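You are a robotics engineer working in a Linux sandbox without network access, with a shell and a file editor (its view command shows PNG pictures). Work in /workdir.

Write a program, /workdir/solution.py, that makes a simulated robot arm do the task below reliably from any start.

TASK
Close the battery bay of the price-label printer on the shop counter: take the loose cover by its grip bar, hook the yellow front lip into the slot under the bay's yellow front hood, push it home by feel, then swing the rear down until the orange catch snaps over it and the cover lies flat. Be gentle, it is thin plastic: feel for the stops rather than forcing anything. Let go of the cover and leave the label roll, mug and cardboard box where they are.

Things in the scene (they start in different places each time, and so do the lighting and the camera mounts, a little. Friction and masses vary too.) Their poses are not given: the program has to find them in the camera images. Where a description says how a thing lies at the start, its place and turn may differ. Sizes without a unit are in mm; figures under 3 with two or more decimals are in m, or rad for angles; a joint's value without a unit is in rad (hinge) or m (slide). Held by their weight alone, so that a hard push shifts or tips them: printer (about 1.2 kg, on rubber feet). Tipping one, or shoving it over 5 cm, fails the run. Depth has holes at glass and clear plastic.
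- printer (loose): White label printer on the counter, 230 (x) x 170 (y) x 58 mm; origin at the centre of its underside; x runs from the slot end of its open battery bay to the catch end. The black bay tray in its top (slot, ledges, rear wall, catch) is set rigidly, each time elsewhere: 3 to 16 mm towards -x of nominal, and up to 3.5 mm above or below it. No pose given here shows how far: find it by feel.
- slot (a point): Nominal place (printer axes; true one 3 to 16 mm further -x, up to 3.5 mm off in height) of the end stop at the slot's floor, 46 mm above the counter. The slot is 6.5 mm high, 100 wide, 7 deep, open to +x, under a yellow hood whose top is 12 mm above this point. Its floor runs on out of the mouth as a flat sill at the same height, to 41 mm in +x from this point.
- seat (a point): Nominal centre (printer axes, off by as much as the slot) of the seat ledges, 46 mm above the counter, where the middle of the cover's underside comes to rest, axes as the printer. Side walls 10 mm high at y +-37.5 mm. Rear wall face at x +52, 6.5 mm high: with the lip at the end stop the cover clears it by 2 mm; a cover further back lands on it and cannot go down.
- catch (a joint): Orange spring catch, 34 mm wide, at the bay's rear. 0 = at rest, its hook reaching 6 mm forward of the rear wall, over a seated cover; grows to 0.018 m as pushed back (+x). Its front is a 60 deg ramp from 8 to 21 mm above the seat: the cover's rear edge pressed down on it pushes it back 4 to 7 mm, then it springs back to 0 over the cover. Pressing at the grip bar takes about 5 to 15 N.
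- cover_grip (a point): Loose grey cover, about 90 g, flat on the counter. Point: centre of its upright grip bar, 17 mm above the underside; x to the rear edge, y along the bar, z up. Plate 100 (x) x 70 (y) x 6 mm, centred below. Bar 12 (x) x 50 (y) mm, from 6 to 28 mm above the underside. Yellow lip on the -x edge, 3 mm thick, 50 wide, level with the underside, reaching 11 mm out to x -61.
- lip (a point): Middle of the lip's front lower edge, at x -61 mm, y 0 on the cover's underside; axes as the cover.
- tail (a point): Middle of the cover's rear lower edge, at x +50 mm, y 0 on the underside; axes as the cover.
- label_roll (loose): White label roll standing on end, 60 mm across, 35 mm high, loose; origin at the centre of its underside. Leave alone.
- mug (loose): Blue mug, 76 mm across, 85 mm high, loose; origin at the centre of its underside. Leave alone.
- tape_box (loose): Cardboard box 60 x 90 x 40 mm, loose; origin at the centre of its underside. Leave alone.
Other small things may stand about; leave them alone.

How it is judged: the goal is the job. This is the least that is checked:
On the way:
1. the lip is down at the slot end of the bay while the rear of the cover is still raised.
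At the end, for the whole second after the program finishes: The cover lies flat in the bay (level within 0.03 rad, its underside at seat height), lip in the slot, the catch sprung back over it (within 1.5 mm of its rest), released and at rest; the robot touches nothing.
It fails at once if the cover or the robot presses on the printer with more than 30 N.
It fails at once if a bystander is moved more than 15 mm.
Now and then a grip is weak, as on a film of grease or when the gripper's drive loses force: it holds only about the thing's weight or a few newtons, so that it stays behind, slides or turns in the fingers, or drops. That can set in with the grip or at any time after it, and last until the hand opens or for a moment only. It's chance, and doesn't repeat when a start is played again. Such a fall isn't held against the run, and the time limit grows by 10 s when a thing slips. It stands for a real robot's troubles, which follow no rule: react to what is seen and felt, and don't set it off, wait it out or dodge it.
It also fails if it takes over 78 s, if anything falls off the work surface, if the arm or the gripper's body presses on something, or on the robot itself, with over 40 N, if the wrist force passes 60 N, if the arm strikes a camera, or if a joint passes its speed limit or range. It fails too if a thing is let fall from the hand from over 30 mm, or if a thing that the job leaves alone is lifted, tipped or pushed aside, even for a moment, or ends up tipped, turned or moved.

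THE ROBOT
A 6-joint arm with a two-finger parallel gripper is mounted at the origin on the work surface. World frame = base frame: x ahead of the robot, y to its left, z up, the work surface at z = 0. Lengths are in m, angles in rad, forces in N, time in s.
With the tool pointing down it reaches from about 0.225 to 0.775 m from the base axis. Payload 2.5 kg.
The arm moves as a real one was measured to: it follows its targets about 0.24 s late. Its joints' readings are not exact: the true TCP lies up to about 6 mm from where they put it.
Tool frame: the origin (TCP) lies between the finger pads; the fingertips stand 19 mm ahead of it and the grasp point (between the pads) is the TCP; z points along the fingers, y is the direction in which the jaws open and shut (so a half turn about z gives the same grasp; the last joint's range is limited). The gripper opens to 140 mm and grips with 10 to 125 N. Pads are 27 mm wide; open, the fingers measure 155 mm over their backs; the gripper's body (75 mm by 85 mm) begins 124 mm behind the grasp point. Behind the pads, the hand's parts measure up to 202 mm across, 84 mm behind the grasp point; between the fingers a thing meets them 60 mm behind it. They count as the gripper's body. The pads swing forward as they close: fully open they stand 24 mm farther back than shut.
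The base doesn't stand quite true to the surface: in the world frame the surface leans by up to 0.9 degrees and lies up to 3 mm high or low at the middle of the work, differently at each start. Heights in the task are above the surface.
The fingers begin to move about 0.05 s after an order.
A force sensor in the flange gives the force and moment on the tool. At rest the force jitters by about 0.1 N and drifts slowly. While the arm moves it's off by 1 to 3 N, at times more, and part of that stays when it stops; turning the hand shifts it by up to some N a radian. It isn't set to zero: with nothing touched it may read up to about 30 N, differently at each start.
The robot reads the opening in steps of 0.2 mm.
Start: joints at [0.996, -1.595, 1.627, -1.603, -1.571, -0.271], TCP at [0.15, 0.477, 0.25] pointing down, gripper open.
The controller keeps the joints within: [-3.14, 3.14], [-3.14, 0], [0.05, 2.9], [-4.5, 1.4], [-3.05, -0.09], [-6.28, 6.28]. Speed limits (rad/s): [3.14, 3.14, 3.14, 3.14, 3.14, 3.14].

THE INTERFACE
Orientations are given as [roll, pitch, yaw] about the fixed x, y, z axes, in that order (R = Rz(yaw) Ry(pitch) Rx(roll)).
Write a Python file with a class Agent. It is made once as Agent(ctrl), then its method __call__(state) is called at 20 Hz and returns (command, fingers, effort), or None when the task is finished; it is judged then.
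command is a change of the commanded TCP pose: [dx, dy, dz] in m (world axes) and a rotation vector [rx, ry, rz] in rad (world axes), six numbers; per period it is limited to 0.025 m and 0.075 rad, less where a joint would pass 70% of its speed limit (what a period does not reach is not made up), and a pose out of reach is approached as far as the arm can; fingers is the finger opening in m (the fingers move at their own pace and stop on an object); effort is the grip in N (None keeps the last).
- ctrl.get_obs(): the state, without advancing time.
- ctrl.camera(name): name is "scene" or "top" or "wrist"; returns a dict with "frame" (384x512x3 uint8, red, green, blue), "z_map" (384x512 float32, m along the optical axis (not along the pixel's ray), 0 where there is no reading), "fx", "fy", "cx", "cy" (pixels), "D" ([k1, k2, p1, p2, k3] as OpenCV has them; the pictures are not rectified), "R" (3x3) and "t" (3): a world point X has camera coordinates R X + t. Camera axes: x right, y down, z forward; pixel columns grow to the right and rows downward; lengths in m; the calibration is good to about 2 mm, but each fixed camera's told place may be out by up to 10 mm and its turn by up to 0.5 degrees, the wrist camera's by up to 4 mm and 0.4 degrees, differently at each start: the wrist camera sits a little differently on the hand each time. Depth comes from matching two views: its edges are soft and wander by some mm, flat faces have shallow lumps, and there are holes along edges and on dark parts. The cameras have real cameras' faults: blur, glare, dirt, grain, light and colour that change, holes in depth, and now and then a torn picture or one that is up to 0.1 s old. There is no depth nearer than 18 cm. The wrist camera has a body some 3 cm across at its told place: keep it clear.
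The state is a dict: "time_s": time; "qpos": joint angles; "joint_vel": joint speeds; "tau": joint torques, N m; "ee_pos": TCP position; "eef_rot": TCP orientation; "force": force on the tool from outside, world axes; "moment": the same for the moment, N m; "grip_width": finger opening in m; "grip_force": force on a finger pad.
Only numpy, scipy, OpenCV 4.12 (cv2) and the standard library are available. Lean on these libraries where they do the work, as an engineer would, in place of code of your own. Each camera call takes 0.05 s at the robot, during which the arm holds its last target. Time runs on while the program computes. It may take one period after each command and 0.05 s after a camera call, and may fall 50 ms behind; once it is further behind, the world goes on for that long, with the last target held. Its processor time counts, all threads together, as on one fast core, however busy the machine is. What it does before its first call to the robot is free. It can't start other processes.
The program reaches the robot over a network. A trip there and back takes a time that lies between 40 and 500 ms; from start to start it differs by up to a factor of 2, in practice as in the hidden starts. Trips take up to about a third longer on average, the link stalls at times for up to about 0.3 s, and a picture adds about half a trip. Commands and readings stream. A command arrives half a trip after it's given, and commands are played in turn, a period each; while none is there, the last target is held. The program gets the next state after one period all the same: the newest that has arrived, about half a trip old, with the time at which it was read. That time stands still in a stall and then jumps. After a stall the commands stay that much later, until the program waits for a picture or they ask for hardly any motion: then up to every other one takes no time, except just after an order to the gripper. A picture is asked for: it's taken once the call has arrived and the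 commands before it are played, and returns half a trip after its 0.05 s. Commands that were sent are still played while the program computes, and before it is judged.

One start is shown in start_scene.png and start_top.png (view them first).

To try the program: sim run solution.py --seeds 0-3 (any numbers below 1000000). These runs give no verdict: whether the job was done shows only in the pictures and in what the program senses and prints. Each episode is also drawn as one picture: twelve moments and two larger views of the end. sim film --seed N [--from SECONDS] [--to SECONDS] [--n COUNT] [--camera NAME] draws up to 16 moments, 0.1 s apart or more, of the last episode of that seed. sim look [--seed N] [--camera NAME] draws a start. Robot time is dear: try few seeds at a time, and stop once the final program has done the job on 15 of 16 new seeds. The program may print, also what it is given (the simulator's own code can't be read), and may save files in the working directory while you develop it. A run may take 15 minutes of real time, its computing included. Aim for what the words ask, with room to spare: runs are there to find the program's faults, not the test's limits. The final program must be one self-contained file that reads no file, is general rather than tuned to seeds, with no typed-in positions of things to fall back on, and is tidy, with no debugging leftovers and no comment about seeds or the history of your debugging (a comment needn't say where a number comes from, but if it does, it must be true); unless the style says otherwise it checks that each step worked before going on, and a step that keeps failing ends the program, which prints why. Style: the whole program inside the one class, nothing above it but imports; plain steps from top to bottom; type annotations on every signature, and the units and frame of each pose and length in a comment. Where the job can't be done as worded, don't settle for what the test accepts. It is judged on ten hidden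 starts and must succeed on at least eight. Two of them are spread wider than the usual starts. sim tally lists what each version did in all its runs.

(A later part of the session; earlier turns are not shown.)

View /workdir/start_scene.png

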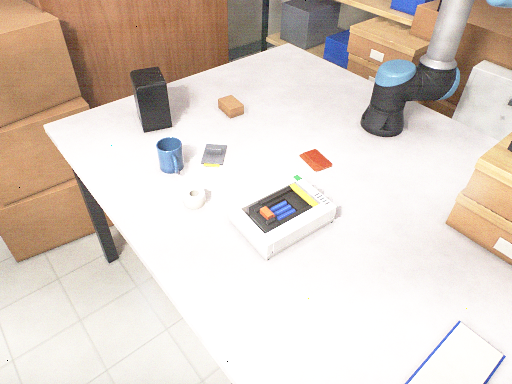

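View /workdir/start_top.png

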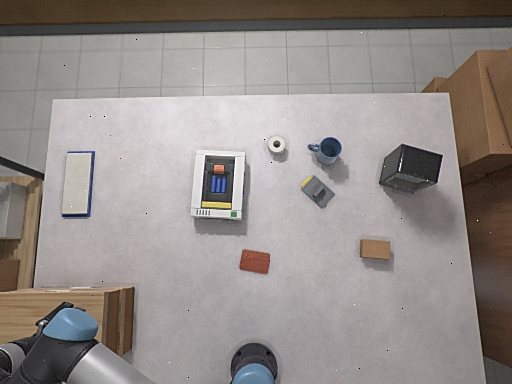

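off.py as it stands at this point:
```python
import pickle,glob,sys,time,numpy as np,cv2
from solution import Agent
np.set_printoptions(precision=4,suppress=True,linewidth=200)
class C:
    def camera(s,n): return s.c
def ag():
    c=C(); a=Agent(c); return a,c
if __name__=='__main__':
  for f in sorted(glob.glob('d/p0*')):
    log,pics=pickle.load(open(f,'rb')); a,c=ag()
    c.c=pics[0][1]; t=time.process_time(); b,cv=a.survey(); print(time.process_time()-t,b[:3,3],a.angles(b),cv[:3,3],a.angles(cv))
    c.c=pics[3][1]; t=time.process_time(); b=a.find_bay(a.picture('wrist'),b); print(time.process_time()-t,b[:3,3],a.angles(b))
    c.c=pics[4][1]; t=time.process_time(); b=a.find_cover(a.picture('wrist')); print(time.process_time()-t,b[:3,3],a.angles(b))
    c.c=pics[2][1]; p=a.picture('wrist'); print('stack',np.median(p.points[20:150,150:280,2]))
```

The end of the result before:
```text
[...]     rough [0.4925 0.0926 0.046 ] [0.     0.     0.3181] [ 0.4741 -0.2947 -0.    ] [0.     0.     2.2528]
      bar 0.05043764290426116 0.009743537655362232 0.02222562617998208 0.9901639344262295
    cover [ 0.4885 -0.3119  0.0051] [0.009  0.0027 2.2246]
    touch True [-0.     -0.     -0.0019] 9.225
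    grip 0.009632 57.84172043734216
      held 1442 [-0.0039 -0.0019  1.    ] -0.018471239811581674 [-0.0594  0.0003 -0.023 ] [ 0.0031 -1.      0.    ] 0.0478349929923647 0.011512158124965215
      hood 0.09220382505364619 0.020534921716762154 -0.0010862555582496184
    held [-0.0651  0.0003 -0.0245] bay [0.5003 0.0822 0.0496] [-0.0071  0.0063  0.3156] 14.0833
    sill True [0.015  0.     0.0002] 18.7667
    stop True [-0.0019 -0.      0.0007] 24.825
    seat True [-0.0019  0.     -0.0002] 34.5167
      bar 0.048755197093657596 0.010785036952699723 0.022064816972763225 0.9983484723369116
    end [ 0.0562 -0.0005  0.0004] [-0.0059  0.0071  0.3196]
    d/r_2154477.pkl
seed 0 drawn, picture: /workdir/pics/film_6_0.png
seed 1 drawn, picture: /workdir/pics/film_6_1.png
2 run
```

```bash
cd /workdir; cat > pl.py <<'E'
from off import *
import matplotlib; matplotlib.use('Agg'); import matplotlib.pyplot as plt
E
python3 -c "import matplotlib"; cat > tr.py <<'E'
from off import *
log,pics=pickle.load(open(sys.argv[1],'rb')); a,c=ag(); t0,t1,k=float(sys.argv[2]),float(sys.argv[3]),int(sys.argv[4])
L=[l for l in log if t0<=l[0]['time_s']<=t1]
F=a.pose(a.world(L[0][1],a.LIP_IN_HAND),[0,0,a.angles(L[0][1])[2]]); f0=np.mean([l[0]['force'] for l in L[:3]],0); m0=np.mean([l[0]['moment'] for l in L[:3]],0)
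np.set_printoptions(precision=2,floatmode='fixed',sign=' ')
for st,T,g in L[::k]:
    a.state=st; H=a.hand()
    print(f"{st['time_s']:.2f}",1e3*a.local(F,a.world(T,a.LIP_IN_HAND))[[0,2]],1e3*a.local(F,a.world(H,a.LIP_IN_HAND))[[0,2]],f"{-np.degrees(a.angles(T)[1]):.1f} {-np.degrees(a.angles(H)[1]):.1f}",(st['force']-f0)@F[:3,:3],(st['moment']-m0)@F[:3,:3],f"{st['grip_width']*1e3:.1f} {st['grip_force']:.0f}")
E
python3 tr.py d/r_2154471.pkl 7.6 11 1;python3 tr.py d/r_2154471.pkl 16.8 37 3
```

View /workdir/pics/film_6_0.png

```text
7.65 [ 0.00  0.00] [ 0.03  3.47] -0.4 -0.4 [-0.39 -0.08  0.17] [-0.01  0.01 -0.00] 40.1 0
7.71 [-0.00 -0.30] [ 0.02  3.12] -0.4 -0.4 [ 0.06  0.19 -0.05] [ 0.00 -0.01  0.00] 40.1 0
7.76 [-0.00 -0.60] [ 0.02  2.82] -0.4 -0.4 [ 0.33 -0.11 -0.12] [ 0.00 -0.00  0.00] 40.1 0
7.80 [-0.01 -0.90] [ 0.02  2.57] -0.4 -0.4 [ 0.40 -0.22 -0.07] [ 0.01 -0.01  0.00] 40.1 0
7.84 [-0.01 -1.20] [ 0.01  2.32] -0.4 -0.4 [-0.11 -0.10  0.33] [ 0.01 -0.00  0.00] 40.1 0
7.89 [-0.01 -1.50] [ 0.01  2.02] -0.4 -0.4 [-0.13 -0.21  0.36] [ 0.01  0.01 -0.00] 40.1 0
7.96 [-0.01 -1.80] [ 0.01  1.62] -0.4 -0.4 [-0.48  0.50  0.23] [ 0.03  0.01 -0.01] 40.1 0
8.01 [-0.01 -2.10] [ 0.01  1.33] -0.4 -0.4 [-0.47  0.49  0.57] [ 0.02  0.01 -0.00] 40.1 0
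8.05 [-0.02 -2.40] [ 0.01  1.09] -0.4 -0.4 [ 0.23 -0.02  0.11] [ 0.01  0.01 -0.01] 40.1 0
8.08 [-0.02 -2.70] [ 0.01  0.89] -0.4 -0.4 [ 0.02 -0.14  0.37] [ 0.01  0.00 -0.00] 40.1 0
8.15 [-0.02 -3.00] [ 0.01  0.51] -0.4 -0.4 [ 0.01  0.37  0.59] [ 0.02  0.01 -0.01] 40.1 0
8.20 [-0.02 -3.30] [ 0.01  0.21] -0.4 -0.4 [-0.45  0.30  0.54] [ 0.02  0.02 -0.00] 40.1 0
8.26 [-0.02 -3.60] [-0.00 -0.13] -0.4 -0.4 [-0.58  0.24  0.81] [ 0.03  0.02 -0.01] 40.1 0
8.31 [-0.03 -3.90] [-0.01 -0.43] -0.4 -0.4 [-0.68  1.20  1.14] [ 0.05  0.02 -0.01] 40.1 0
8.36 [-0.03 -4.20] [-0.01 -0.74] -0.4 -0.4 [-1.31  0.88  0.97] [ 0.04  0.03 -0.00] 40.1 0
8.41 [-0.03 -4.50] [-0.01 -1.03] -0.4 -0.4 [-0.82  1.30  0.91] [ 0.05  0.03 -0.02] 40.1 0
8.46 [-0.03 -4.80] [-0.01 -1.33] -0.4 -0.4 [-0.52  0.80  0.90] [ 0.04  0.03 -0.01] 40.1 0
8.50 [-0.03 -5.10] [-0.01 -1.58] -0.4 -0.4 [-0.30  0.27  0.64] [ 0.02  0.02  0.00] 40.1 0
8.56 [-0.04 -5.40] [-0.01 -1.93] -0.4 -0.4 [-0.14  0.57  0.97] [ 0.04  0.01 -0.01] 40.1 0
8.58 [-0.04 -5.70] [-0.01 -2.08] -0.4 -0.4 [-0.14  0.71  0.30] [ 0.03  0.01 -0.01] 40.1 0
8.64 [-0.04 -6.00] [-0.02 -2.43] -0.4 -0.4 [-0.85  1.12  0.47] [ 0.04  0.02 -0.01] 40.1 0
8.71 [-0.04 -6.30] [-0.02 -2.83] -0.4 -0.4 [-0.86  0.77  0.61] [ 0.04  0.02 -0.02] 40.1 0
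8.75 [-0.04 -6.60] [-0.02 -3.08] -0.4 -0.4 [-0.37  0.64  0.09] [ 0.02  0.01 -0.00] 40.1 0
8.79 [-0.05 -6.90] [-0.02 -3.32] -0.4 -0.4 [-0.25  1.09  3.78] [ 0.29 -0.17  0.01] 40.1 2
8.86 [-0.05 -7.20] [-0.05 -3.40] -0.4 -0.4 [ 0.17  2.65  7.74] [ 0.75 -0.40  0.03] 40.1 4
8.90 [-0.02 -3.46] [-0.08 -3.44] -0.4 -0.4 [  0.41   3.57  10.09] [ 0.95 -0.53  0.04] 40.1 5
8.95 [-0.02 -2.96] [-0.11 -3.48] -0.4 -0.4 [  0.49   4.69  13.38] [ 1.19 -0.65  0.04] 40.1 6
9.01 [-0.02 -2.96] [-0.15 -3.53] -0.4 -0.4 [  0.46   5.10  16.75] [ 1.42 -0.80  0.04] 40.1 8
9.05 [-0.02 -2.96] [-0.18 -3.56] -0.4 -0.4 [  0.16   5.77  18.57] [ 1.59 -0.90  0.04] 40.1 9
9.09 [-0.02 -2.96] [-0.22 -3.59] -0.4 -0.4 [  0.68   6.49  21.35] [ 1.74 -1.02  0.04] 40.1 10
9.14 [-0.02 -2.96] [-0.26 -3.63] -0.4 -0.4 [  1.21   6.52  24.19] [ 1.92 -1.15  0.03] 40.1 12
9.20 [-0.02 -2.96] [-0.31 -3.67] -0.4 -0.5 [  0.97   7.01  27.33] [ 2.12 -1.28  0.03] 40.1 13
9.25 [-0.02 -2.96] [-0.36 -3.71] -0.4 -0.5 [  1.36   7.76  30.55] [ 2.31 -1.41  0.04] 40.1 15
9.31 [-0.02 -2.96] [-0.38 -3.63] -0.4 -0.5 [  0.63   6.17  26.51] [ 1.81 -1.17  0.01] 40.1 13
9.36 [-0.02 -2.96] [-0.31 -3.49] -0.4 -0.5 [  7.64   2.17  21.66] [ 0.66 -2.82 -0.03] 39.2 11
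9.40 [-0.02 -2.96] [ 0.18 -3.09] -0.4 -0.4 [  6.91   0.36  18.31] [-0.02 -2.30 -0.01] 30.3 9
9.45 [-0.02 -2.96] [-0.42 -2.46] -0.4 -0.5 [-8.48  0.99 12.52] [ 0.01  1.10 -0.03] 17.9 8
9.45 [-0.02 -2.96] [-0.42 -2.46] -0.4 -0.5 [-8.48  0.99 12.52] [ 0.01  1.10 -0.03] 17.9 8
9.54 [-0.02 -2.96] [-0.67 -2.09] -0.4 -0.5 [-2.40 -1.39  8.90] [-0.64  0.46 -0.00] 9.5 53
9.59 [-0.02 -2.96] [-0.60 -2.09] -0.4 -0.5 [-2.13 -1.20  8.39] [-0.62  0.38 -0.00] 9.5 53
9.63 [-0.02 -2.96] [-0.54 -2.09] -0.4 -0.5 [-1.90 -1.07  7.53] [-0.60  0.33 -0.01] 9.5 53
9.70 [-0.02 -2.96] [-0.48 -2.07] -0.4 -0.5 [-2.49 -0.81  7.12] [-0.59  0.31 -0.01] 9.5 53
9.74 [-0.02 -2.96] [-0.44 -2.07] -0.4 -0.4 [-2.21 -0.26  6.75] [-0.58  0.29 -0.01] 9.5 53
9.80 [-0.02 -2.96] [-0.41 -2.07] -0.4 -0.4 [-2.08 -0.81  6.26] [-0.58  0.28 -0.00] 9.5 53
9.85 [-0.02 -2.96] [-0.40 -2.07] -0.4 -0.4 [-2.16 -1.12  6.76] [-0.57  0.27 -0.01] 9.5 53
9.91 [-0.02 -2.96] [-0.38 -2.07] -0.4 -0.4 [-2.51 -0.64  6.46] [-0.57  0.27 -0.00] 9.5 53
9.95 [-0.02 -2.96] [-0.38 -2.07] -0.4 -0.4 [-2.30 -0.85  6.70] [-0.56  0.28 -0.01] 9.5 53
10.00 [-0.02 -2.96] [-0.37 -2.07] -0.4 -0.4 [-2.57 -0.89  6.38] [-0.56  0.27 -0.01] 9.5 53
10.06 [-0.02 -2.96] [-0.37 -2.06] -0.4 -0.4 [-2.00 -1.18  6.48] [-0.55  0.27 -0.01] 9.5 53
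10.11 [-0.02 -2.96] [-0.37 -2.07] -0.4 -0.4 [-2.19 -0.31  6.51] [-0.56  0.27 -0.01] 9.5 53
10.16 [-0.02 -2.96] [-0.37 -2.07] -0.4 -0.4 [-2.20 -0.84  6.47] [-0.57  0.27 -0.02] 9.5 53
10.19 [-0.02 -1.51] [-0.37 -2.07] -0.4 -0.4 [-2.03 -1.08  6.56] [-0.57  0.26 -0.01] 9.5 53
10.26 [-0.01  2.56] [-0.37 -2.07] -0.4 -0.4 [-2.23 -0.50  6.42] [-0.58  0.27 -0.01] 9.5 53
10.31 [ 0.00  8.81] [-0.37 -2.07] -0.3 -0.4 [-2.58 -0.73  5.98] [-0.58  0.26 -0.01] 9.5 53
10.33 [  0.01  16.81] [-0.37 -2.07] -0.3 -0.4 [-2.23 -0.81  6.11] [-0.57  0.27 -0.01] 9.5 53
10.41 [  0.03  26.11] [-0.37 -2.07] -0.3 -0.4 [-2.37 -0.54  6.30] [-0.57  0.27 -0.01] 9.5 53
10.44 [  0.05  36.29] [-0.37 -2.06] -0.2 -0.4 [-2.17 -0.71  6.57] [-0.58  0.27 -0.01] 9.5 53
10.50 [  0.07  46.90] [-0.37 -2.06] -0.2 -0.4 [-2.13 -0.83  6.50] [-0.58  0.27 -0.01] 9.5 53
10.55 [  0.08  57.51] [-0.37 -2.06] -0.2 -0.4 [-2.11 -0.94  6.28] [-0.58  0.26 -0.01] 9.5 53
10.59 [  0.10  67.69] [-0.36 -2.06] -0.1 -0.4 [-1.99 -0.95  5.99] [-0.54  0.23 -0.01] 9.5 52
10.65 [  0.12  76.99] [-0.23 -1.95] -0.1 -0.4 [-1.64 -0.58  2.06] [-0.29  0.07 -0.01] 9.5 52
10.69 [  0.13  84.99] [-0.05 -1.59] -0.0 -0.4 [-0.60  0.23 -1.53] [ 0.04 -0.00 -0.01] 9.5 52
10.75 [  0.14  91.24] [ 0.09  0.40] -0.0 -0.4 [-0.87  1.51 -1.91] [ 0.05  0.01 -0.01] 9.5 52
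10.80 [  0.15  95.31] [ 0.10  3.82] -0.0 -0.3 [-1.11  1.07 -2.29] [ 0.03  0.00 -0.00] 9.5 52
10.83 [  0.15  96.77] [ 0.09  6.93] -0.0 -0.3 [-0.62  1.02 -2.31] [ 0.03 -0.01 -0.01] 9.5 52
10.91 [  0.60  96.77] [  0.06  16.22] -0.0 -0.3 [-0.82 -0.50 -2.57] [ 0.01 -0.00 -0.00] 9.5 52
10.96 [  1.94  96.77] [  0.01  23.88] -0.0 -0.3 [-0.30 -0.29 -2.49] [ 0.01  0.00 -0.00] 9.5 52
16.80 [ 0.00  0.00] [-0.12  0.17] 15.0 14.9 [-0.03  0.03  0.35] [-0.00 -0.00  0.00] 9.5 52
16.97 [ 0.00 -0.45] [-0.12  0.17] 15.0 14.9 [-0.29 -0.21 -0.17] [ 0.00 -0.00  0.00] 9.5 52
17.11 [ 0.00 -0.90] [-0.11  0.18] 15.0 14.9 [-0.28  0.08  0.23] [ 0.00 -0.00 -0.00] 9.5 52
17.27 [ 0.00 -1.35] [-0.11  0.08] 15.0 14.9 [-0.13 -0.09 -0.32] [-0.01  0.00 -0.00] 9.5 52
17.40 [ 0.00 -1.80] [-0.11 -0.18] 15.0 14.9 [-0.43 -0.91  0.12] [-0.02 -0.00  0.00] 9.5 52
17.56 [ 0.00 -2.25] [-0.11 -0.60] 15.0 14.9 [-0.61 -1.74 -0.80] [-0.06  0.01 -0.00] 9.5 52
17.71 [ 0.00 -2.70] [-0.11 -1.04] 15.0 14.9 [-1.12 -1.51 -0.75] [-0.04  0.03 -0.00] 9.5 52
17.85 [ 0.00 -3.15] [-0.11 -1.47] 15.0 14.9 [-1.32 -0.42 -0.91] [-0.01  0.04  0.01] 9.5 52
18.01 [ 0.00 -3.60] [-0.11 -1.94] 15.0 14.9 [-0.56 -0.83  0.40] [-0.02  0.02  0.00] 9.5 52
18.17 [ 0.00 -4.05] [-0.11 -2.41] 15.0 14.9 [-0.27 -0.16  0.11] [-0.02  0.01  0.01] 9.5 52
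18.32 [ 0.01 -4.50] [-0.11 -2.86] 15.0 14.9 [-0.15 -1.49  0.08] [-0.04  0.01  0.00] 9.5 52
18.47 [ 0.01 -4.95] [-0.11 -3.31] 15.0 14.9 [-0.03 -1.43  0.24] [-0.05  0.00 -0.00] 9.5 52
18.61 [ 0.01 -5.40] [-0.10 -3.73] 15.0 14.9 [-0.51 -1.55  0.61] [-0.04  0.01  0.00] 9.5 52
18.77 [ 0.01 -5.85] [-0.09 -4.20] 15.0 14.9 [-0.97 -0.99  0.65] [-0.03  0.01  0.00] 9.5 52
18.90 [ 0.01 -6.30] [-0.00 -4.48] 15.0 15.0 [-0.49 -1.23  1.99] [-0.07  0.03 -0.01] 9.5 52
19.05 [ 0.01 -4.76] [ 0.09 -4.78] 15.0 15.0 [-0.17 -1.52  4.06] [-0.12  0.10 -0.00] 9.5 52
19.21 [ 0.01 -4.26] [ 0.20 -5.08] 15.0 15.0 [-1.39 -1.18  6.01] [-0.19  0.23 -0.01] 9.5 52
19.37 [ 0.01 -4.26] [ 0.31 -5.36] 15.0 15.0 [-2.77 -1.84  8.40] [-0.30  0.43 -0.02] 9.5 52
19.50 [ 0.01 -4.26] [ 0.33 -5.38] 15.0 15.0 [-2.56 -1.43  8.21] [-0.28  0.46 -0.02] 9.5 52
19.63 [ 0.01 -4.26] [ 0.11 -4.83] 15.0 15.0 [-1.11 -0.04  3.96] [-0.13  0.26 -0.02] 9.5 52
19.82 [ 0.01 -4.26] [-0.00 -4.45] 15.0 15.0 [-0.68 -0.73  2.20] [-0.05  0.05 -0.00] 9.5 52
19.96 [ 0.01 -4.26] [-0.04 -4.36] 15.0 15.0 [-0.53 -0.32  1.69] [-0.03  0.02  0.00] 9.5 52
20.09 [ 0.01 -4.26] [-0.05 -4.33] 15.0 15.0 [-0.49 -0.26  1.40] [-0.02 -0.01  0.00] 9.5 52
20.27 [ 0.01 -4.26] [-0.05 -4.32] 15.0 15.0 [-0.49 -0.00  1.21] [-0.02 -0.01 -0.00] 9.5 52
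20.42 [-0.19 -4.26] [-0.06 -4.32] 15.0 15.0 [-0.54 -0.38  1.42] [-0.01 -0.01  0.01] 9.5 52
20.56 [-0.79 -4.26] [-0.06 -4.33] 15.0 15.0 [-0.35 -0.36  1.30] [-0.02 -0.02  0.01] 9.5 52
20.70 [-1.39 -4.26] [-0.06 -4.33] 15.0 15.0 [-0.45 -0.19  1.15] [-0.02 -0.01 -0.00] 9.5 52
20.85 [-1.99 -4.27] [-0.08 -4.32] 15.0 15.0 [-0.34 -0.57  1.47] [-0.01 -0.06  0.00] 9.5 52
21.01 [-2.59 -4.27] [-0.40 -4.32] 15.0 15.0 [-0.65 -0.27  0.93] [-0.01 -0.05  0.00] 9.5 52
21.17 [-3.19 -4.27] [-0.93 -4.31] 15.0 15.0 [-0.52 -0.48  1.29] [-0.02 -0.05  0.00] 9.5 52
21.30 [-3.79 -4.27] [-1.44 -4.32] 15.0 15.0 [-0.96  0.04  1.02] [-0.02 -0.03 -0.00] 9.5 52
21.46 [-4.39 -4.27] [-2.07 -4.32] 15.0 15.0 [-0.80  0.33  0.57] [-0.00 -0.04  0.01] 9.5 52
21.62 [-4.99 -4.27] [-2.70 -4.32] 15.0 15.0 [-0.34 -0.24  0.30] [-0.02 -0.05  0.00] 9.5 52
21.75 [-5.59 -4.27] [-3.23 -4.32] 15.0 15.0 [-0.43  0.73  0.07] [ 0.00 -0.06  0.01] 9.5 52
21.91 [-6.19 -4.27] [-3.86 -4.32] 15.0 15.0 [-0.03 -0.52  1.01] [-0.02 -0.06  0.00] 9.5 52
22.05 [-6.79 -4.27] [-4.43 -4.33] 15.0 15.0 [-0.70 -0.43  1.12] [-0.01 -0.04  0.01] 9.5 52
22.21 [-7.39 -4.27] [-5.07 -4.33] 15.0 15.0 [-0.04 -0.55  0.22] [-0.02 -0.05  0.00] 9.5 52
22.36 [-7.99 -4.27] [-5.67 -4.33] 15.0 15.0 [-0.63 -0.06  0.95] [-0.01 -0.05  0.00] 9.5 52
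22.52 [-8.59 -4.27] [-6.30 -4.33] 15.0 15.0 [-0.42  0.23  0.75] [-0.01 -0.05  0.00] 9.5 52
22.65 [-9.19 -4.27] [-6.83 -4.33] 15.0 15.0 [-0.14 -1.05  0.45] [-0.03 -0.06 -0.00] 9.5 52
22.81 [-9.79 -4.27] [-7.47 -4.33] 15.0 15.0 [-0.26 -0.40  0.37] [-0.01 -0.06  0.01] 9.5 52
22.96 [-10.39  -4.28] [-8.07 -4.34] 15.0 15.0 [-0.56 -0.38  0.43] [-0.02 -0.06  0.01] 9.5 52
23.08 [-10.99  -4.28] [-8.57 -4.34] 15.0 15.0 [ 0.06 -1.29  0.70] [-0.05 -0.07  0.01] 9.5 52
23.24 [-11.59  -4.28] [-9.21 -4.34] 15.0 15.0 [-0.61 -1.19  0.86] [-0.03 -0.03  0.00] 9.5 52
23.41 [-12.19  -4.28] [-9.87 -4.34] 15.0 15.0 [-0.55 -0.78  0.51] [-0.02 -0.04  0.00] 9.5 52
23.54 [-12.79  -4.28] [-10.41  -4.34] 15.0 15.0 [-0.33 -0.49  0.95] [-0.03 -0.04 -0.00] 9.5 52
23.71 [-13.39  -4.28] [-11.08  -4.34] 15.0 15.0 [-0.53 -1.66  0.44] [-0.06 -0.04  0.01] 9.5 52
23.86 [-13.99  -4.28] [-11.68  -4.35] 15.0 15.0 [-0.13 -1.42  0.07] [-0.05 -0.04  0.00] 9.5 52
24.01 [-14.59  -4.28] [-12.28  -4.35] 15.0 15.0 [-0.67 -1.33  0.17] [-0.03 -0.03 -0.00] 9.5 52
24.06 [-15.19  -4.28] [-12.48  -4.35] 15.0 15.0 [-0.02 -1.13 -0.70] [-0.04 -0.04  0.00] 9.5 52
24.31 [-15.79  -4.28] [-13.48  -4.35] 15.0 15.0 [ 0.27 -1.48  0.17] [-0.05 -0.06 -0.00] 9.5 52
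24.44 [-16.39  -4.28] [-13.93  -4.35] 15.0 15.0 [ 0.14 -1.58  0.92] [-0.06 -0.04 -0.00] 9.5 52
24.58 [-16.99  -4.28] [-14.20  -4.36] 15.0 15.0 [ 0.17 -0.94  0.80] [-0.03 -0.04  0.00] 9.5 52
24.76 [-17.59  -4.28] [-14.69  -4.35] 15.0 15.0 [-1.38 -0.69  0.57] [-0.03 -0.00  0.01] 9.5 52
24.91 [-18.19  -4.28] [-15.24  -4.36] 15.0 15.0 [-1.27 -0.84  0.76] [-0.04 -0.00  0.01] 9.5 52
25.07 [-18.79  -4.29] [-15.86  -4.36] 15.0 15.0 [-0.23 -0.75  0.40] [-0.04 -0.02  0.00] 9.5 52
25.21 [-19.39  -4.29] [-16.42  -4.36] 15.0 15.0 [-0.54 -0.60  0.36] [-0.03 -0.01  0.01] 9.5 52
25.36 [-19.99  -4.29] [-17.02  -4.36] 15.0 15.0 [-0.25 -0.63 -0.14] [-0.03 -0.02  0.01] 9.5 52
25.51 [-20.59  -4.29] [-17.50  -4.30] 15.0 15.0 [ 1.32 -1.05  0.67] [-0.04 -0.51 -0.03] 9.5 52
25.66 [-17.83  -4.28] [-17.79  -4.16] 15.0 15.0 [ 3.80 -0.57 -0.36] [-0.02 -1.39 -0.07] 9.5 51
25.81 [-17.83  -4.28] [-18.07  -4.01] 15.0 15.1 [ 6.36 -0.71 -0.52] [ 0.03 -2.32 -0.10] 9.5 51
25.97 [-17.83  -4.28] [-18.58  -3.96] 15.0 15.1 [ 6.78 -1.14 -0.35] [-0.02 -2.47 -0.10] 9.5 51
26.11 [-17.83  -4.28] [-19.14  -3.96] 15.0 15.1 [ 7.33 -1.05 -0.14] [-0.06 -2.45 -0.10] 9.5 51
26.26 [-17.83  -4.28] [-19.42  -4.00] 15.0 15.1 [ 5.20 -1.43 -1.03] [-0.12 -1.89 -0.10] 9.5 51
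26.42 [-17.83  -4.28] [-18.74  -4.33] 15.0 15.0 [-0.67 -1.79  0.42] [-0.09  0.01  0.00] 9.5 52
26.55 [-17.83  -4.28] [-18.26  -4.37] 15.0 14.9 [-0.96 -1.77  0.22] [-0.07  0.06  0.00] 9.5 52
26.71 [-17.83  -4.78] [-18.02  -4.37] 15.0 14.9 [-0.95 -1.67  0.04] [-0.07  0.07 -0.00] 9.5 52
27.41 [-17.83  -4.78] [-17.92  -4.37] 14.6 14.9 [-0.99 -2.17  0.70] [-0.10  0.04 -0.00] 9.5 52
27.55 [-17.83  -4.78] [-17.92  -4.38] 14.2 14.9 [-1.09 -1.94  0.28] [-0.09  0.04  0.00] 9.5 52
27.70 [-17.83  -4.78] [-17.91  -4.44] 13.8 14.9 [-0.79 -1.99  0.56] [-0.10  0.05 -0.00] 9.5 52
27.84 [-17.83  -4.78] [-17.90  -4.63] 13.5 14.8 [-1.69 -1.51  1.54] [-0.06  0.14  0.00] 9.5 52
28.01 [-17.83  -4.78] [-17.87  -4.71] 13.1 14.5 [-2.04 -1.70  2.20] [-0.08  0.18 -0.00] 9.5 52
28.17 [-17.83  -4.78] [-17.85  -4.73] 12.7 14.1 [-1.56 -0.38  2.46] [-0.07  0.17 -0.01] 9.5 52
28.31 [-17.83  -4.78] [-17.85  -4.75] 12.3 13.8 [-1.69 -1.06  2.36] [-0.07  0.15 -0.01] 9.5 52
28.42 [-17.83  -4.78] [-17.85  -4.75] 12.0 13.5 [-1.70 -0.68  2.90] [-0.07  0.12 -0.01] 9.5 52
28.42 [-17.83  -4.78] [-17.85  -4.75] 11.6 13.5 [-1.70 -0.68  2.90] [-0.07  0.12 -0.01] 9.5 52
28.77 [-17.83  -4.78] [-17.84  -4.76] 11.2 12.7 [-1.07 -0.29  2.43] [-0.03  0.07 -0.02] 9.5 52
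28.91 [-17.83  -4.78] [-17.85  -4.76] 10.8 12.5 [-1.63 -0.15  2.38] [-0.05  0.05 -0.01] 9.5 52
29.07 [-17.83  -4.78] [-17.85  -4.76] 10.5 12.3 [-1.11 -1.01  2.31] [-0.06 -0.00 -0.02] 9.5 52
29.21 [-17.83  -4.78] [-17.85  -4.76] 10.1 12.0 [-1.27 -1.27  1.90] [-0.08  0.01 -0.01] 9.5 52
29.34 [-17.83  -4.78] [-17.85  -4.77] 9.7 11.7 [-1.28 -0.68  2.39] [-0.07 -0.02 -0.01] 9.5 52
29.52 [-17.83  -4.78] [-17.85  -4.78] 9.3 11.3 [-1.72 -0.69  2.06] [-0.09 -0.04 -0.01] 9.5 52
29.66 [-17.83  -4.78] [-17.85  -4.78] 9.0 10.9 [-0.94 -1.13  1.26] [-0.07 -0.07 -0.01] 9.5 52
29.82 [-17.83  -4.78] [-17.85  -4.77] 8.6 10.5 [-1.86  0.28  1.86] [-0.04 -0.07 -0.02] 9.5 52
29.97 [-17.83  -4.78] [-17.85  -4.78] 8.2 10.2 [-1.54 -0.08  2.33] [-0.05 -0.07 -0.02] 9.5 52
30.10 [-17.83  -4.78] [-17.85  -4.77] 7.8 9.8 [-1.07 -1.18  2.50] [-0.08 -0.12 -0.02] 9.5 52
30.15 [-17.83  -4.78] [-17.85  -4.78] 7.5 9.7 [-1.19 -0.92  2.60] [-0.06 -0.13 -0.02] 9.5 52
30.41 [-17.83  -4.78] [-17.85  -4.79] 7.1 9.0 [-0.44 -0.76  1.73] [-0.07 -0.17 -0.02] 9.5 52
30.54 [-17.83  -4.78] [-17.85  -4.79] 6.7 8.7 [-0.64 -0.96  2.18] [-0.07 -0.19 -0.02] 9.5 52
30.72 [-17.83  -4.78] [-17.86  -4.77] 6.3 8.3 [-2.35 -0.61  3.44] [-0.11  0.00 -0.02] 9.5 52
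30.86 [-17.83  -4.78] [-17.87  -4.74] 6.0 7.9 [-1.96 -0.88  3.67] [-0.12 -0.01 -0.03] 9.5 52
31.00 [-17.83  -4.78] [-17.87  -4.73] 5.6 7.6 [-2.03 -1.53  3.56] [-0.14 -0.01 -0.02] 9.5 52
31.17 [-17.83  -4.78] [-17.87  -4.73] 5.2 7.1 [-1.86 -1.10  3.48] [-0.14 -0.02 -0.04] 9.5 52
31.32 [-17.83  -4.78] [-17.87  -4.73] 4.8 6.8 [-1.56 -0.85  2.85] [-0.14 -0.03 -0.03] 9.5 52
31.46 [-17.83  -4.78] [-17.87  -4.72] 4.4 6.4 [-2.60 -1.00  3.31] [-0.15 -0.00 -0.03] 9.5 52
31.61 [-17.83  -4.78] [-17.88  -4.72] 4.1 6.0 [-2.56 -0.98  3.55] [-0.16  0.00 -0.02] 9.5 52
31.76 [-17.83  -4.78] [-17.87  -4.72] 3.7 5.7 [-2.91 -0.92  3.52] [-0.16  0.00 -0.03] 9.5 52
31.82 [-17.83  -4.78] [-17.87  -4.71] 3.3 5.5 [-2.16 -1.07  4.02] [-0.16 -0.00 -0.03] 9.5 52
32.06 [-17.83  -4.78] [-17.88  -4.71] 2.9 4.9 [-2.68 -0.67  4.05] [-0.13  0.00 -0.04] 9.5 52
32.22 [-17.83  -4.78] [-17.90  -4.71] 2.6 4.5 [-2.71 -0.99  3.62] [-0.13  0.03 -0.03] 9.5 52
32.35 [-17.83  -4.78] [-17.90  -4.71] 2.2 4.2 [-3.72 -0.65  3.60] [-0.11  0.05 -0.04] 9.5 52
32.52 [-17.83  -4.78] [-18.00  -4.81] 1.8 3.7 [-2.79 -0.84  1.93] [-0.06  0.06 -0.04] 9.5 52
32.67 [-17.83  -4.78] [-18.00  -4.82] 1.4 3.4 [-2.07 -1.66  2.46] [-0.08  0.04 -0.03] 9.5 52
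32.81 [-17.83  -4.78] [-18.01  -4.82] 1.1 3.0 [-3.08 -0.99  3.08] [-0.06  0.07 -0.02] 9.5 52
32.96 [-17.83  -4.78] [-18.02  -4.82] 0.7 2.6 [-3.01 -1.31  2.47] [-0.07  0.08 -0.03] 9.5 52
33.12 [-17.83  -4.78] [-18.03  -4.83] 0.3 2.2 [-2.94 -0.29  3.37] [-0.06  0.05 -0.04] 9.5 52
33.25 [-17.83  -4.78] [-18.04  -4.83] 0.1 1.9 [-2.48 -0.57  2.79] [-0.06  0.02 -0.04] 9.5 52
33.40 [-17.83  -4.78] [-18.04  -4.83] 0.1 1.5 [-2.43 -0.12  2.72] [-0.03  0.01 -0.05] 9.5 52
33.55 [-17.83  -4.78] [-18.14  -4.91] 0.1 1.1 [-2.51 -0.52 -0.32] [-0.01  0.01 -0.03] 9.5 52
33.71 [-17.83  -4.78] [-18.12  -4.89] 0.1 0.7 [-2.86 -0.85  2.20] [-0.10  0.14 -0.06] 9.5 52
33.83 [-17.83  -4.78] [-18.04  -4.88] 0.1 0.4 [-0.89 -0.55  1.90] [-0.06 -0.39 -0.06] 9.5 52
34.02 [-17.83  -4.78] [-17.89  -4.81] 0.1 0.2 [-2.02 -1.18  2.50] [-0.08 -0.40 -0.06] 9.5 52
34.17 [-17.83  -4.78] [-17.87  -4.79] 0.1 0.1 [-1.75 -1.31  2.28] [-0.10 -0.42 -0.05] 9.5 52
34.77 [-17.83  -4.78] [-17.85  -4.76] 0.1 0.1 [-0.95 -0.92  2.94] [-0.08 -0.50 -0.06] 9.5 52
34.95 [-17.83  -4.78] [-17.85  -4.76] 0.1 0.1 [-1.17 -1.18  2.62] [-0.07 -0.50 -0.05] 9.5 52
35.08 [-17.83  -5.08] [-17.85  -4.76] 0.1 0.1 [-1.27 -1.39  2.70] [-0.08 -0.50 -0.06] 9.5 52
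35.25 [-17.83  -5.38] [-17.85  -4.76] 0.1 0.1 [-1.52 -1.14  3.04] [-0.07 -0.51 -0.06] 9.5 52
35.40 [-17.83  -5.68] [-17.84  -4.77] 0.1 0.1 [-1.32 -1.30  2.58] [-0.08 -0.48 -0.06] 9.5 52
35.53 [-17.83  -5.98] [-17.83  -4.84] 0.1 0.1 [-1.81 -1.59  4.03] [-0.12 -0.30 -0.06] 9.5 52
35.70 [-17.83  -6.28] [-17.77  -4.94] 0.1 0.1 [-2.69 -1.47  6.35] [-0.19 -0.05 -0.07] 9.5 52
35.83 [-17.82  -6.58] [-17.71  -5.04] 0.1 0.1 [-3.49 -1.31  8.42] [-0.27  0.16 -0.07] 9.5 52
36.00 [-17.83  -5.07] [-17.62  -5.16] 0.1 0.1 [-4.22 -1.58 12.05] [-0.36  0.45 -0.09] 9.5 53
36.13 [-17.83  -5.07] [-17.57  -5.25] 0.1 0.1 [-5.24 -1.88 14.79] [-0.48  0.88 -0.08] 9.5 53
36.29 [-17.83  -5.07] [-17.53  -5.34] 0.1 0.2 [-6.67 -2.04 18.15] [-0.64  1.44 -0.08] 9.5 53
36.44 [-17.83  -5.07] [-17.89  -5.63] 0.1 0.1 [-1.43 -0.98  1.78] [-0.05 -0.60 -0.05] 31.8 0
36.59 [-17.83  -5.07] [-17.81  -5.35] 0.1 0.1 [-1.26 -0.62  2.42] [-0.03 -0.61 -0.05] 40.1 0
36.74 [-17.83  -5.07] [-17.83  -5.16] 0.1 0.1 [-1.89 -0.78  1.69] [-0.04 -0.60 -0.05] 40.1 0
36.90 [-17.83   5.77] [-17.83  -5.09] 0.1 0.1 [-1.45 -0.91  2.18] [-0.03 -0.61 -0.05] 40.1 0
Traceback (most recent call last):
  File "<string>", line 1, in <module>
    import matplotlib
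ModuleNotFoundError: No module named 'matplotlib'
```

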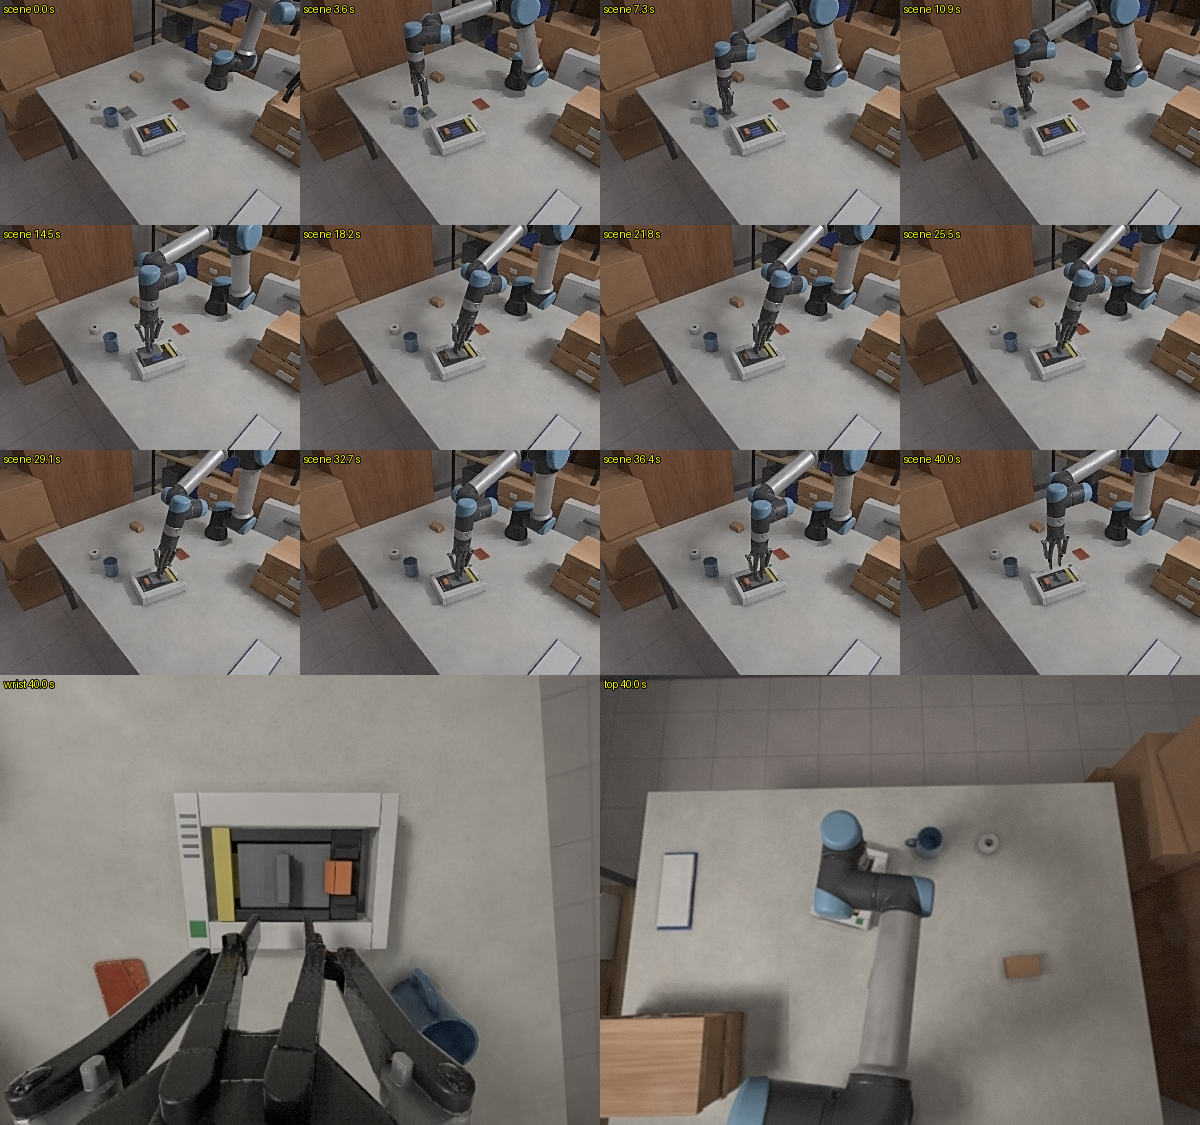

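```bash
cd /workdir; cat > show.py <<'E'
from off import *
rows=[]
for f in sys.argv[1:]:
    log,pics=pickle.load(open(f,'rb')); r=[]
    for n,c,T,t in pics:
        if n!='wrist': continue
        im=c['frame'].astype('f4'); im=im/np.median(im[100:200,100:412].reshape(-1,3),0)*120
        im=cv2.resize(np.clip(im[100:280,110:380,::-1],0,255).astype('u1'),None,fx=2,fy=2,interpolation=cv2.INTER_CUBIC)
        cv2.putText(im,f'{f[-9:-4]} {t:.1f}',(5,15),0,.5,(0,0,255),1); r.append(im)
    rows+=r
while len(rows)%3: rows.append(rows[0]*0)
cv2.imwrite('m.png',np.vstack([np.hstack(rows[i:i+3]) for i in range(0,len(rows),3)]))
E
python3 show.py d/r_2154471.pkl d/r_2154477.pkl; python3 tr.py d/r_2154477.pkl 23.5 35 4
```

View /workdir/m.png

```text
23.52 [ 0.00  0.00] [ 1.75 -0.14] 14.5 14.5 [ 0.11 -0.23  0.00] [ 0.00 -0.00 -0.00] 9.6 50
23.73 [-0.80  0.01] [ 0.92 -0.13] 14.5 14.5 [-0.40 -0.09 -0.39] [-0.01  0.00 -0.00] 9.6 50
23.93 [-1.60  0.01] [ 0.12 -0.13] 14.5 14.5 [-0.14 -0.46 -0.41] [-0.01  0.01 -0.01] 9.6 50
24.12 [-2.40  0.02] [-0.64 -0.12] 14.5 14.5 [-0.29 -0.64 -0.79] [-0.01  0.01 -0.00] 9.6 50
24.32 [-3.20  0.02] [-1.47 -0.11] 14.5 14.5 [-0.52  0.19  0.25] [-0.01  0.01  0.01] 9.6 50
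24.52 [-4.00  0.03] [-2.25 -0.12] 14.5 14.5 [-0.37  0.37 -0.69] [-0.02  0.01  0.00] 9.6 50
24.73 [-4.80  0.03] [-2.79  0.03] 14.5 14.6 [ 2.76  0.27 -0.60] [ 0.04 -1.04  0.06] 9.6 50
24.93 [-2.89  0.02] [-3.16  0.22] 14.5 14.6 [ 6.45  0.00 -2.50] [ 0.05 -2.41  0.11] 9.6 50
25.12 [-2.89  0.02] [-3.28  0.23] 14.5 14.6 [ 5.34  0.06 -1.88] [ 0.12 -1.92  0.08] 9.6 51
25.32 [-2.89  0.02] [-2.97  0.05] 14.5 14.6 [ 2.43  0.32  0.09] [ 0.11 -0.82  0.05] 9.6 52
25.52 [-2.89  0.02] [-2.86  0.00] 14.5 14.5 [ 1.33  0.35  0.08] [ 0.12 -0.53  0.04] 9.6 52
25.73 [-2.89  0.02] [-2.84 -0.01] 14.5 14.5 [ 1.33  0.52  0.28] [ 0.11 -0.48  0.03] 9.6 52
26.24 [-2.89 -0.48] [-2.84 -0.02] 14.3 14.5 [ 1.40  0.23 -0.09] [ 0.11 -0.46  0.03] 9.6 52
26.44 [-2.89 -0.48] [-2.83 -0.09] 13.8 14.5 [ 0.92  0.06  0.32] [ 0.08 -0.44  0.03] 9.6 53
26.63 [-2.89 -0.48] [-2.86 -0.37] 13.3 14.3 [ 0.10  0.04  0.88] [ 0.04 -0.33  0.02] 9.6 53
26.83 [-2.89 -0.48] [-2.83 -0.43] 12.8 13.9 [-0.14 -0.03  1.65] [ 0.07 -0.30  0.02] 9.6 53
27.04 [-2.89 -0.48] [-2.82 -0.45] 12.3 13.4 [ 0.05  0.05  1.45] [ 0.07 -0.29  0.02] 9.6 53
27.23 [-2.89 -0.48] [-2.83 -0.46] 11.8 13.0 [ 0.07 -0.81  0.87] [ 0.06 -0.31  0.02] 9.6 53
27.44 [-2.89 -0.48] [-2.82 -0.45] 11.3 12.4 [-0.30  0.59  1.01] [ 0.07 -0.33  0.02] 9.6 53
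27.63 [-2.89 -0.48] [-2.82 -0.46] 10.8 12.0 [-0.15 -0.00  1.05] [ 0.08 -0.36  0.01] 9.6 53
27.83 [-2.89 -0.48] [-2.82 -0.46] 10.3 11.5 [ 0.37  0.13  1.34] [ 0.07 -0.37  0.02] 9.6 53
28.02 [-2.89 -0.48] [-2.83 -0.46] 9.8 11.0 [ 0.44  0.16  1.07] [ 0.07 -0.37  0.01] 9.6 53
28.23 [-2.89 -0.48] [-2.84 -0.47] 9.3 10.5 [ 0.89 -0.60  0.31] [ 0.04 -0.37 -0.01] 9.6 53
28.43 [-2.89 -0.48] [-2.84 -0.46] 8.8 10.0 [-0.50 -1.00  0.57] [ 0.05 -0.37  0.01] 9.6 53
28.63 [-2.89 -0.48] [-2.85 -0.47] 8.3 9.5 [-0.12 -0.35  0.58] [ 0.03 -0.37  0.00] 9.6 53
28.82 [-2.89 -0.48] [-2.85 -0.47] 7.8 9.0 [ 0.25 -0.29  0.46] [ 0.03 -0.39 -0.00] 9.6 53
29.04 [-2.89 -0.48] [-2.86 -0.47] 7.3 8.5 [ 0.87  0.25  0.65] [ 0.03 -0.41 -0.01] 9.6 53
29.24 [-2.89 -0.48] [-2.86 -0.48] 6.8 8.0 [ 0.65  0.66  0.30] [ 0.03 -0.40 -0.01] 9.6 53
29.44 [-2.89 -0.48] [-2.86 -0.48] 6.3 7.5 [-0.07 -0.09  0.44] [ 0.03 -0.42  0.00] 9.6 53
29.63 [-2.89 -0.48] [-2.87 -0.48] 5.8 7.0 [ 0.48 -0.77  1.22] [ 0.03 -0.38 -0.00] 9.6 53
29.83 [-2.89 -0.48] [-2.90 -0.45] 5.3 6.5 [-1.08 -0.20  1.35] [ 0.03 -0.20  0.01] 9.6 53
30.03 [-2.89 -0.48] [-2.91 -0.45] 4.8 6.0 [-1.23 -0.22  1.62] [ 0.04 -0.18  0.02] 9.6 53
30.23 [-2.89 -0.48] [-2.92 -0.45] 4.3 5.5 [-0.56  0.11  1.40] [ 0.03 -0.15  0.00] 9.6 53
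30.44 [-2.89 -0.48] [-2.93 -0.45] 3.8 5.0 [ 0.20  0.41  1.83] [ 0.03 -0.13 -0.01] 9.6 53
30.64 [-2.89 -0.48] [-2.94 -0.44] 3.3 4.5 [-1.22  0.27  1.65] [ 0.02 -0.09  0.00] 9.6 53
30.84 [-2.89 -0.48] [-2.95 -0.44] 2.8 4.0 [-0.32  0.02  1.91] [ 0.03 -0.09 -0.01] 9.6 53
31.03 [-2.89 -0.48] [-2.95 -0.44] 2.3 3.5 [-0.80 -0.73  0.40] [-0.01 -0.08  0.00] 9.6 53
31.23 [-2.89 -0.48] [-3.01 -0.51] 1.8 3.0 [-1.20 -0.22  0.98] [-0.02 -0.11  0.01] 9.6 53
31.44 [-2.89 -0.48] [-3.01 -0.50] 1.3 2.5 [-1.13 -0.73  1.31] [-0.02 -0.10  0.01] 9.6 53
31.63 [-2.89 -0.48] [-3.03 -0.51] 0.8 2.0 [-1.20  0.00  1.39] [-0.01 -0.11  0.02] 9.6 53
31.84 [-2.89 -0.48] [-3.03 -0.51] 0.3 1.5 [-1.54 -0.12  1.26] [-0.01 -0.10  0.02] 9.6 53
32.03 [-2.89 -0.48] [-3.04 -0.51] -0.2 1.0 [-0.91 -0.12  0.73] [-0.02 -0.11 -0.00] 9.6 53
32.23 [-2.89 -0.48] [-3.08 -0.59] -0.4 0.5 [-0.55 -0.80 -0.24] [-0.07 -0.24  0.02] 9.6 53
32.44 [-2.89 -0.48] [-3.07 -0.54] -0.4 -0.0 [-0.18 -0.16 -0.97] [-0.07 -0.34  0.00] 9.6 53
32.63 [-2.89 -0.48] [-2.97 -0.53] -0.4 -0.3 [-0.58 -0.39  0.24] [-0.04 -0.43 -0.01] 9.6 53
32.84 [-2.89 -0.48] [-2.93 -0.51] -0.4 -0.4 [-0.50 -0.13  0.11] [-0.07 -0.54 -0.00] 9.6 53
33.04 [-2.89 -0.48] [-2.94 -0.52] -0.4 -0.4 [-0.28 -0.51 -0.13] [-0.06 -0.56  0.00] 9.6 53
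33.57 [-2.89 -0.48] [-2.94 -0.52] -0.4 -0.4 [-0.51 -0.14  0.41] [-0.06 -0.56  0.00] 9.6 53
33.77 [-2.90 -0.68] [-2.94 -0.52] -0.4 -0.4 [-0.65 -0.04 -0.00] [-0.06 -0.57  0.00] 9.6 53
33.96 [-2.90 -1.08] [-2.94 -0.52] -0.4 -0.4 [-0.15 -0.33  0.05] [-0.06 -0.56  0.00] 9.6 53
34.17 [-2.90 -1.48] [-2.91 -0.63] -0.4 -0.4 [-0.26 -0.23  1.42] [-0.02 -0.37 -0.00] 9.6 53
34.37 [-2.90 -1.88] [-2.87 -0.83] -0.4 -0.4 [-1.71 -0.01  5.19] [ 0.13  0.08 -0.01] 9.6 54
34.58 [-2.90 -0.86] [-2.81 -0.93] -0.4 -0.3 [-4.07  0.99 11.41] [ 0.41  0.96 -0.01] 9.6 54
34.77 [-2.90 -0.86] [-2.75 -1.00] -0.4 -0.3 [ 0.87  0.00  0.87] [ 0.09 -0.83 -0.00] 11.9 6
34.98 [-2.90 -0.86] [-2.90 -1.09] -0.4 -0.4 [ 0.53 -0.62  0.96] [-0.03 -0.60 -0.01] 40.1 0
```

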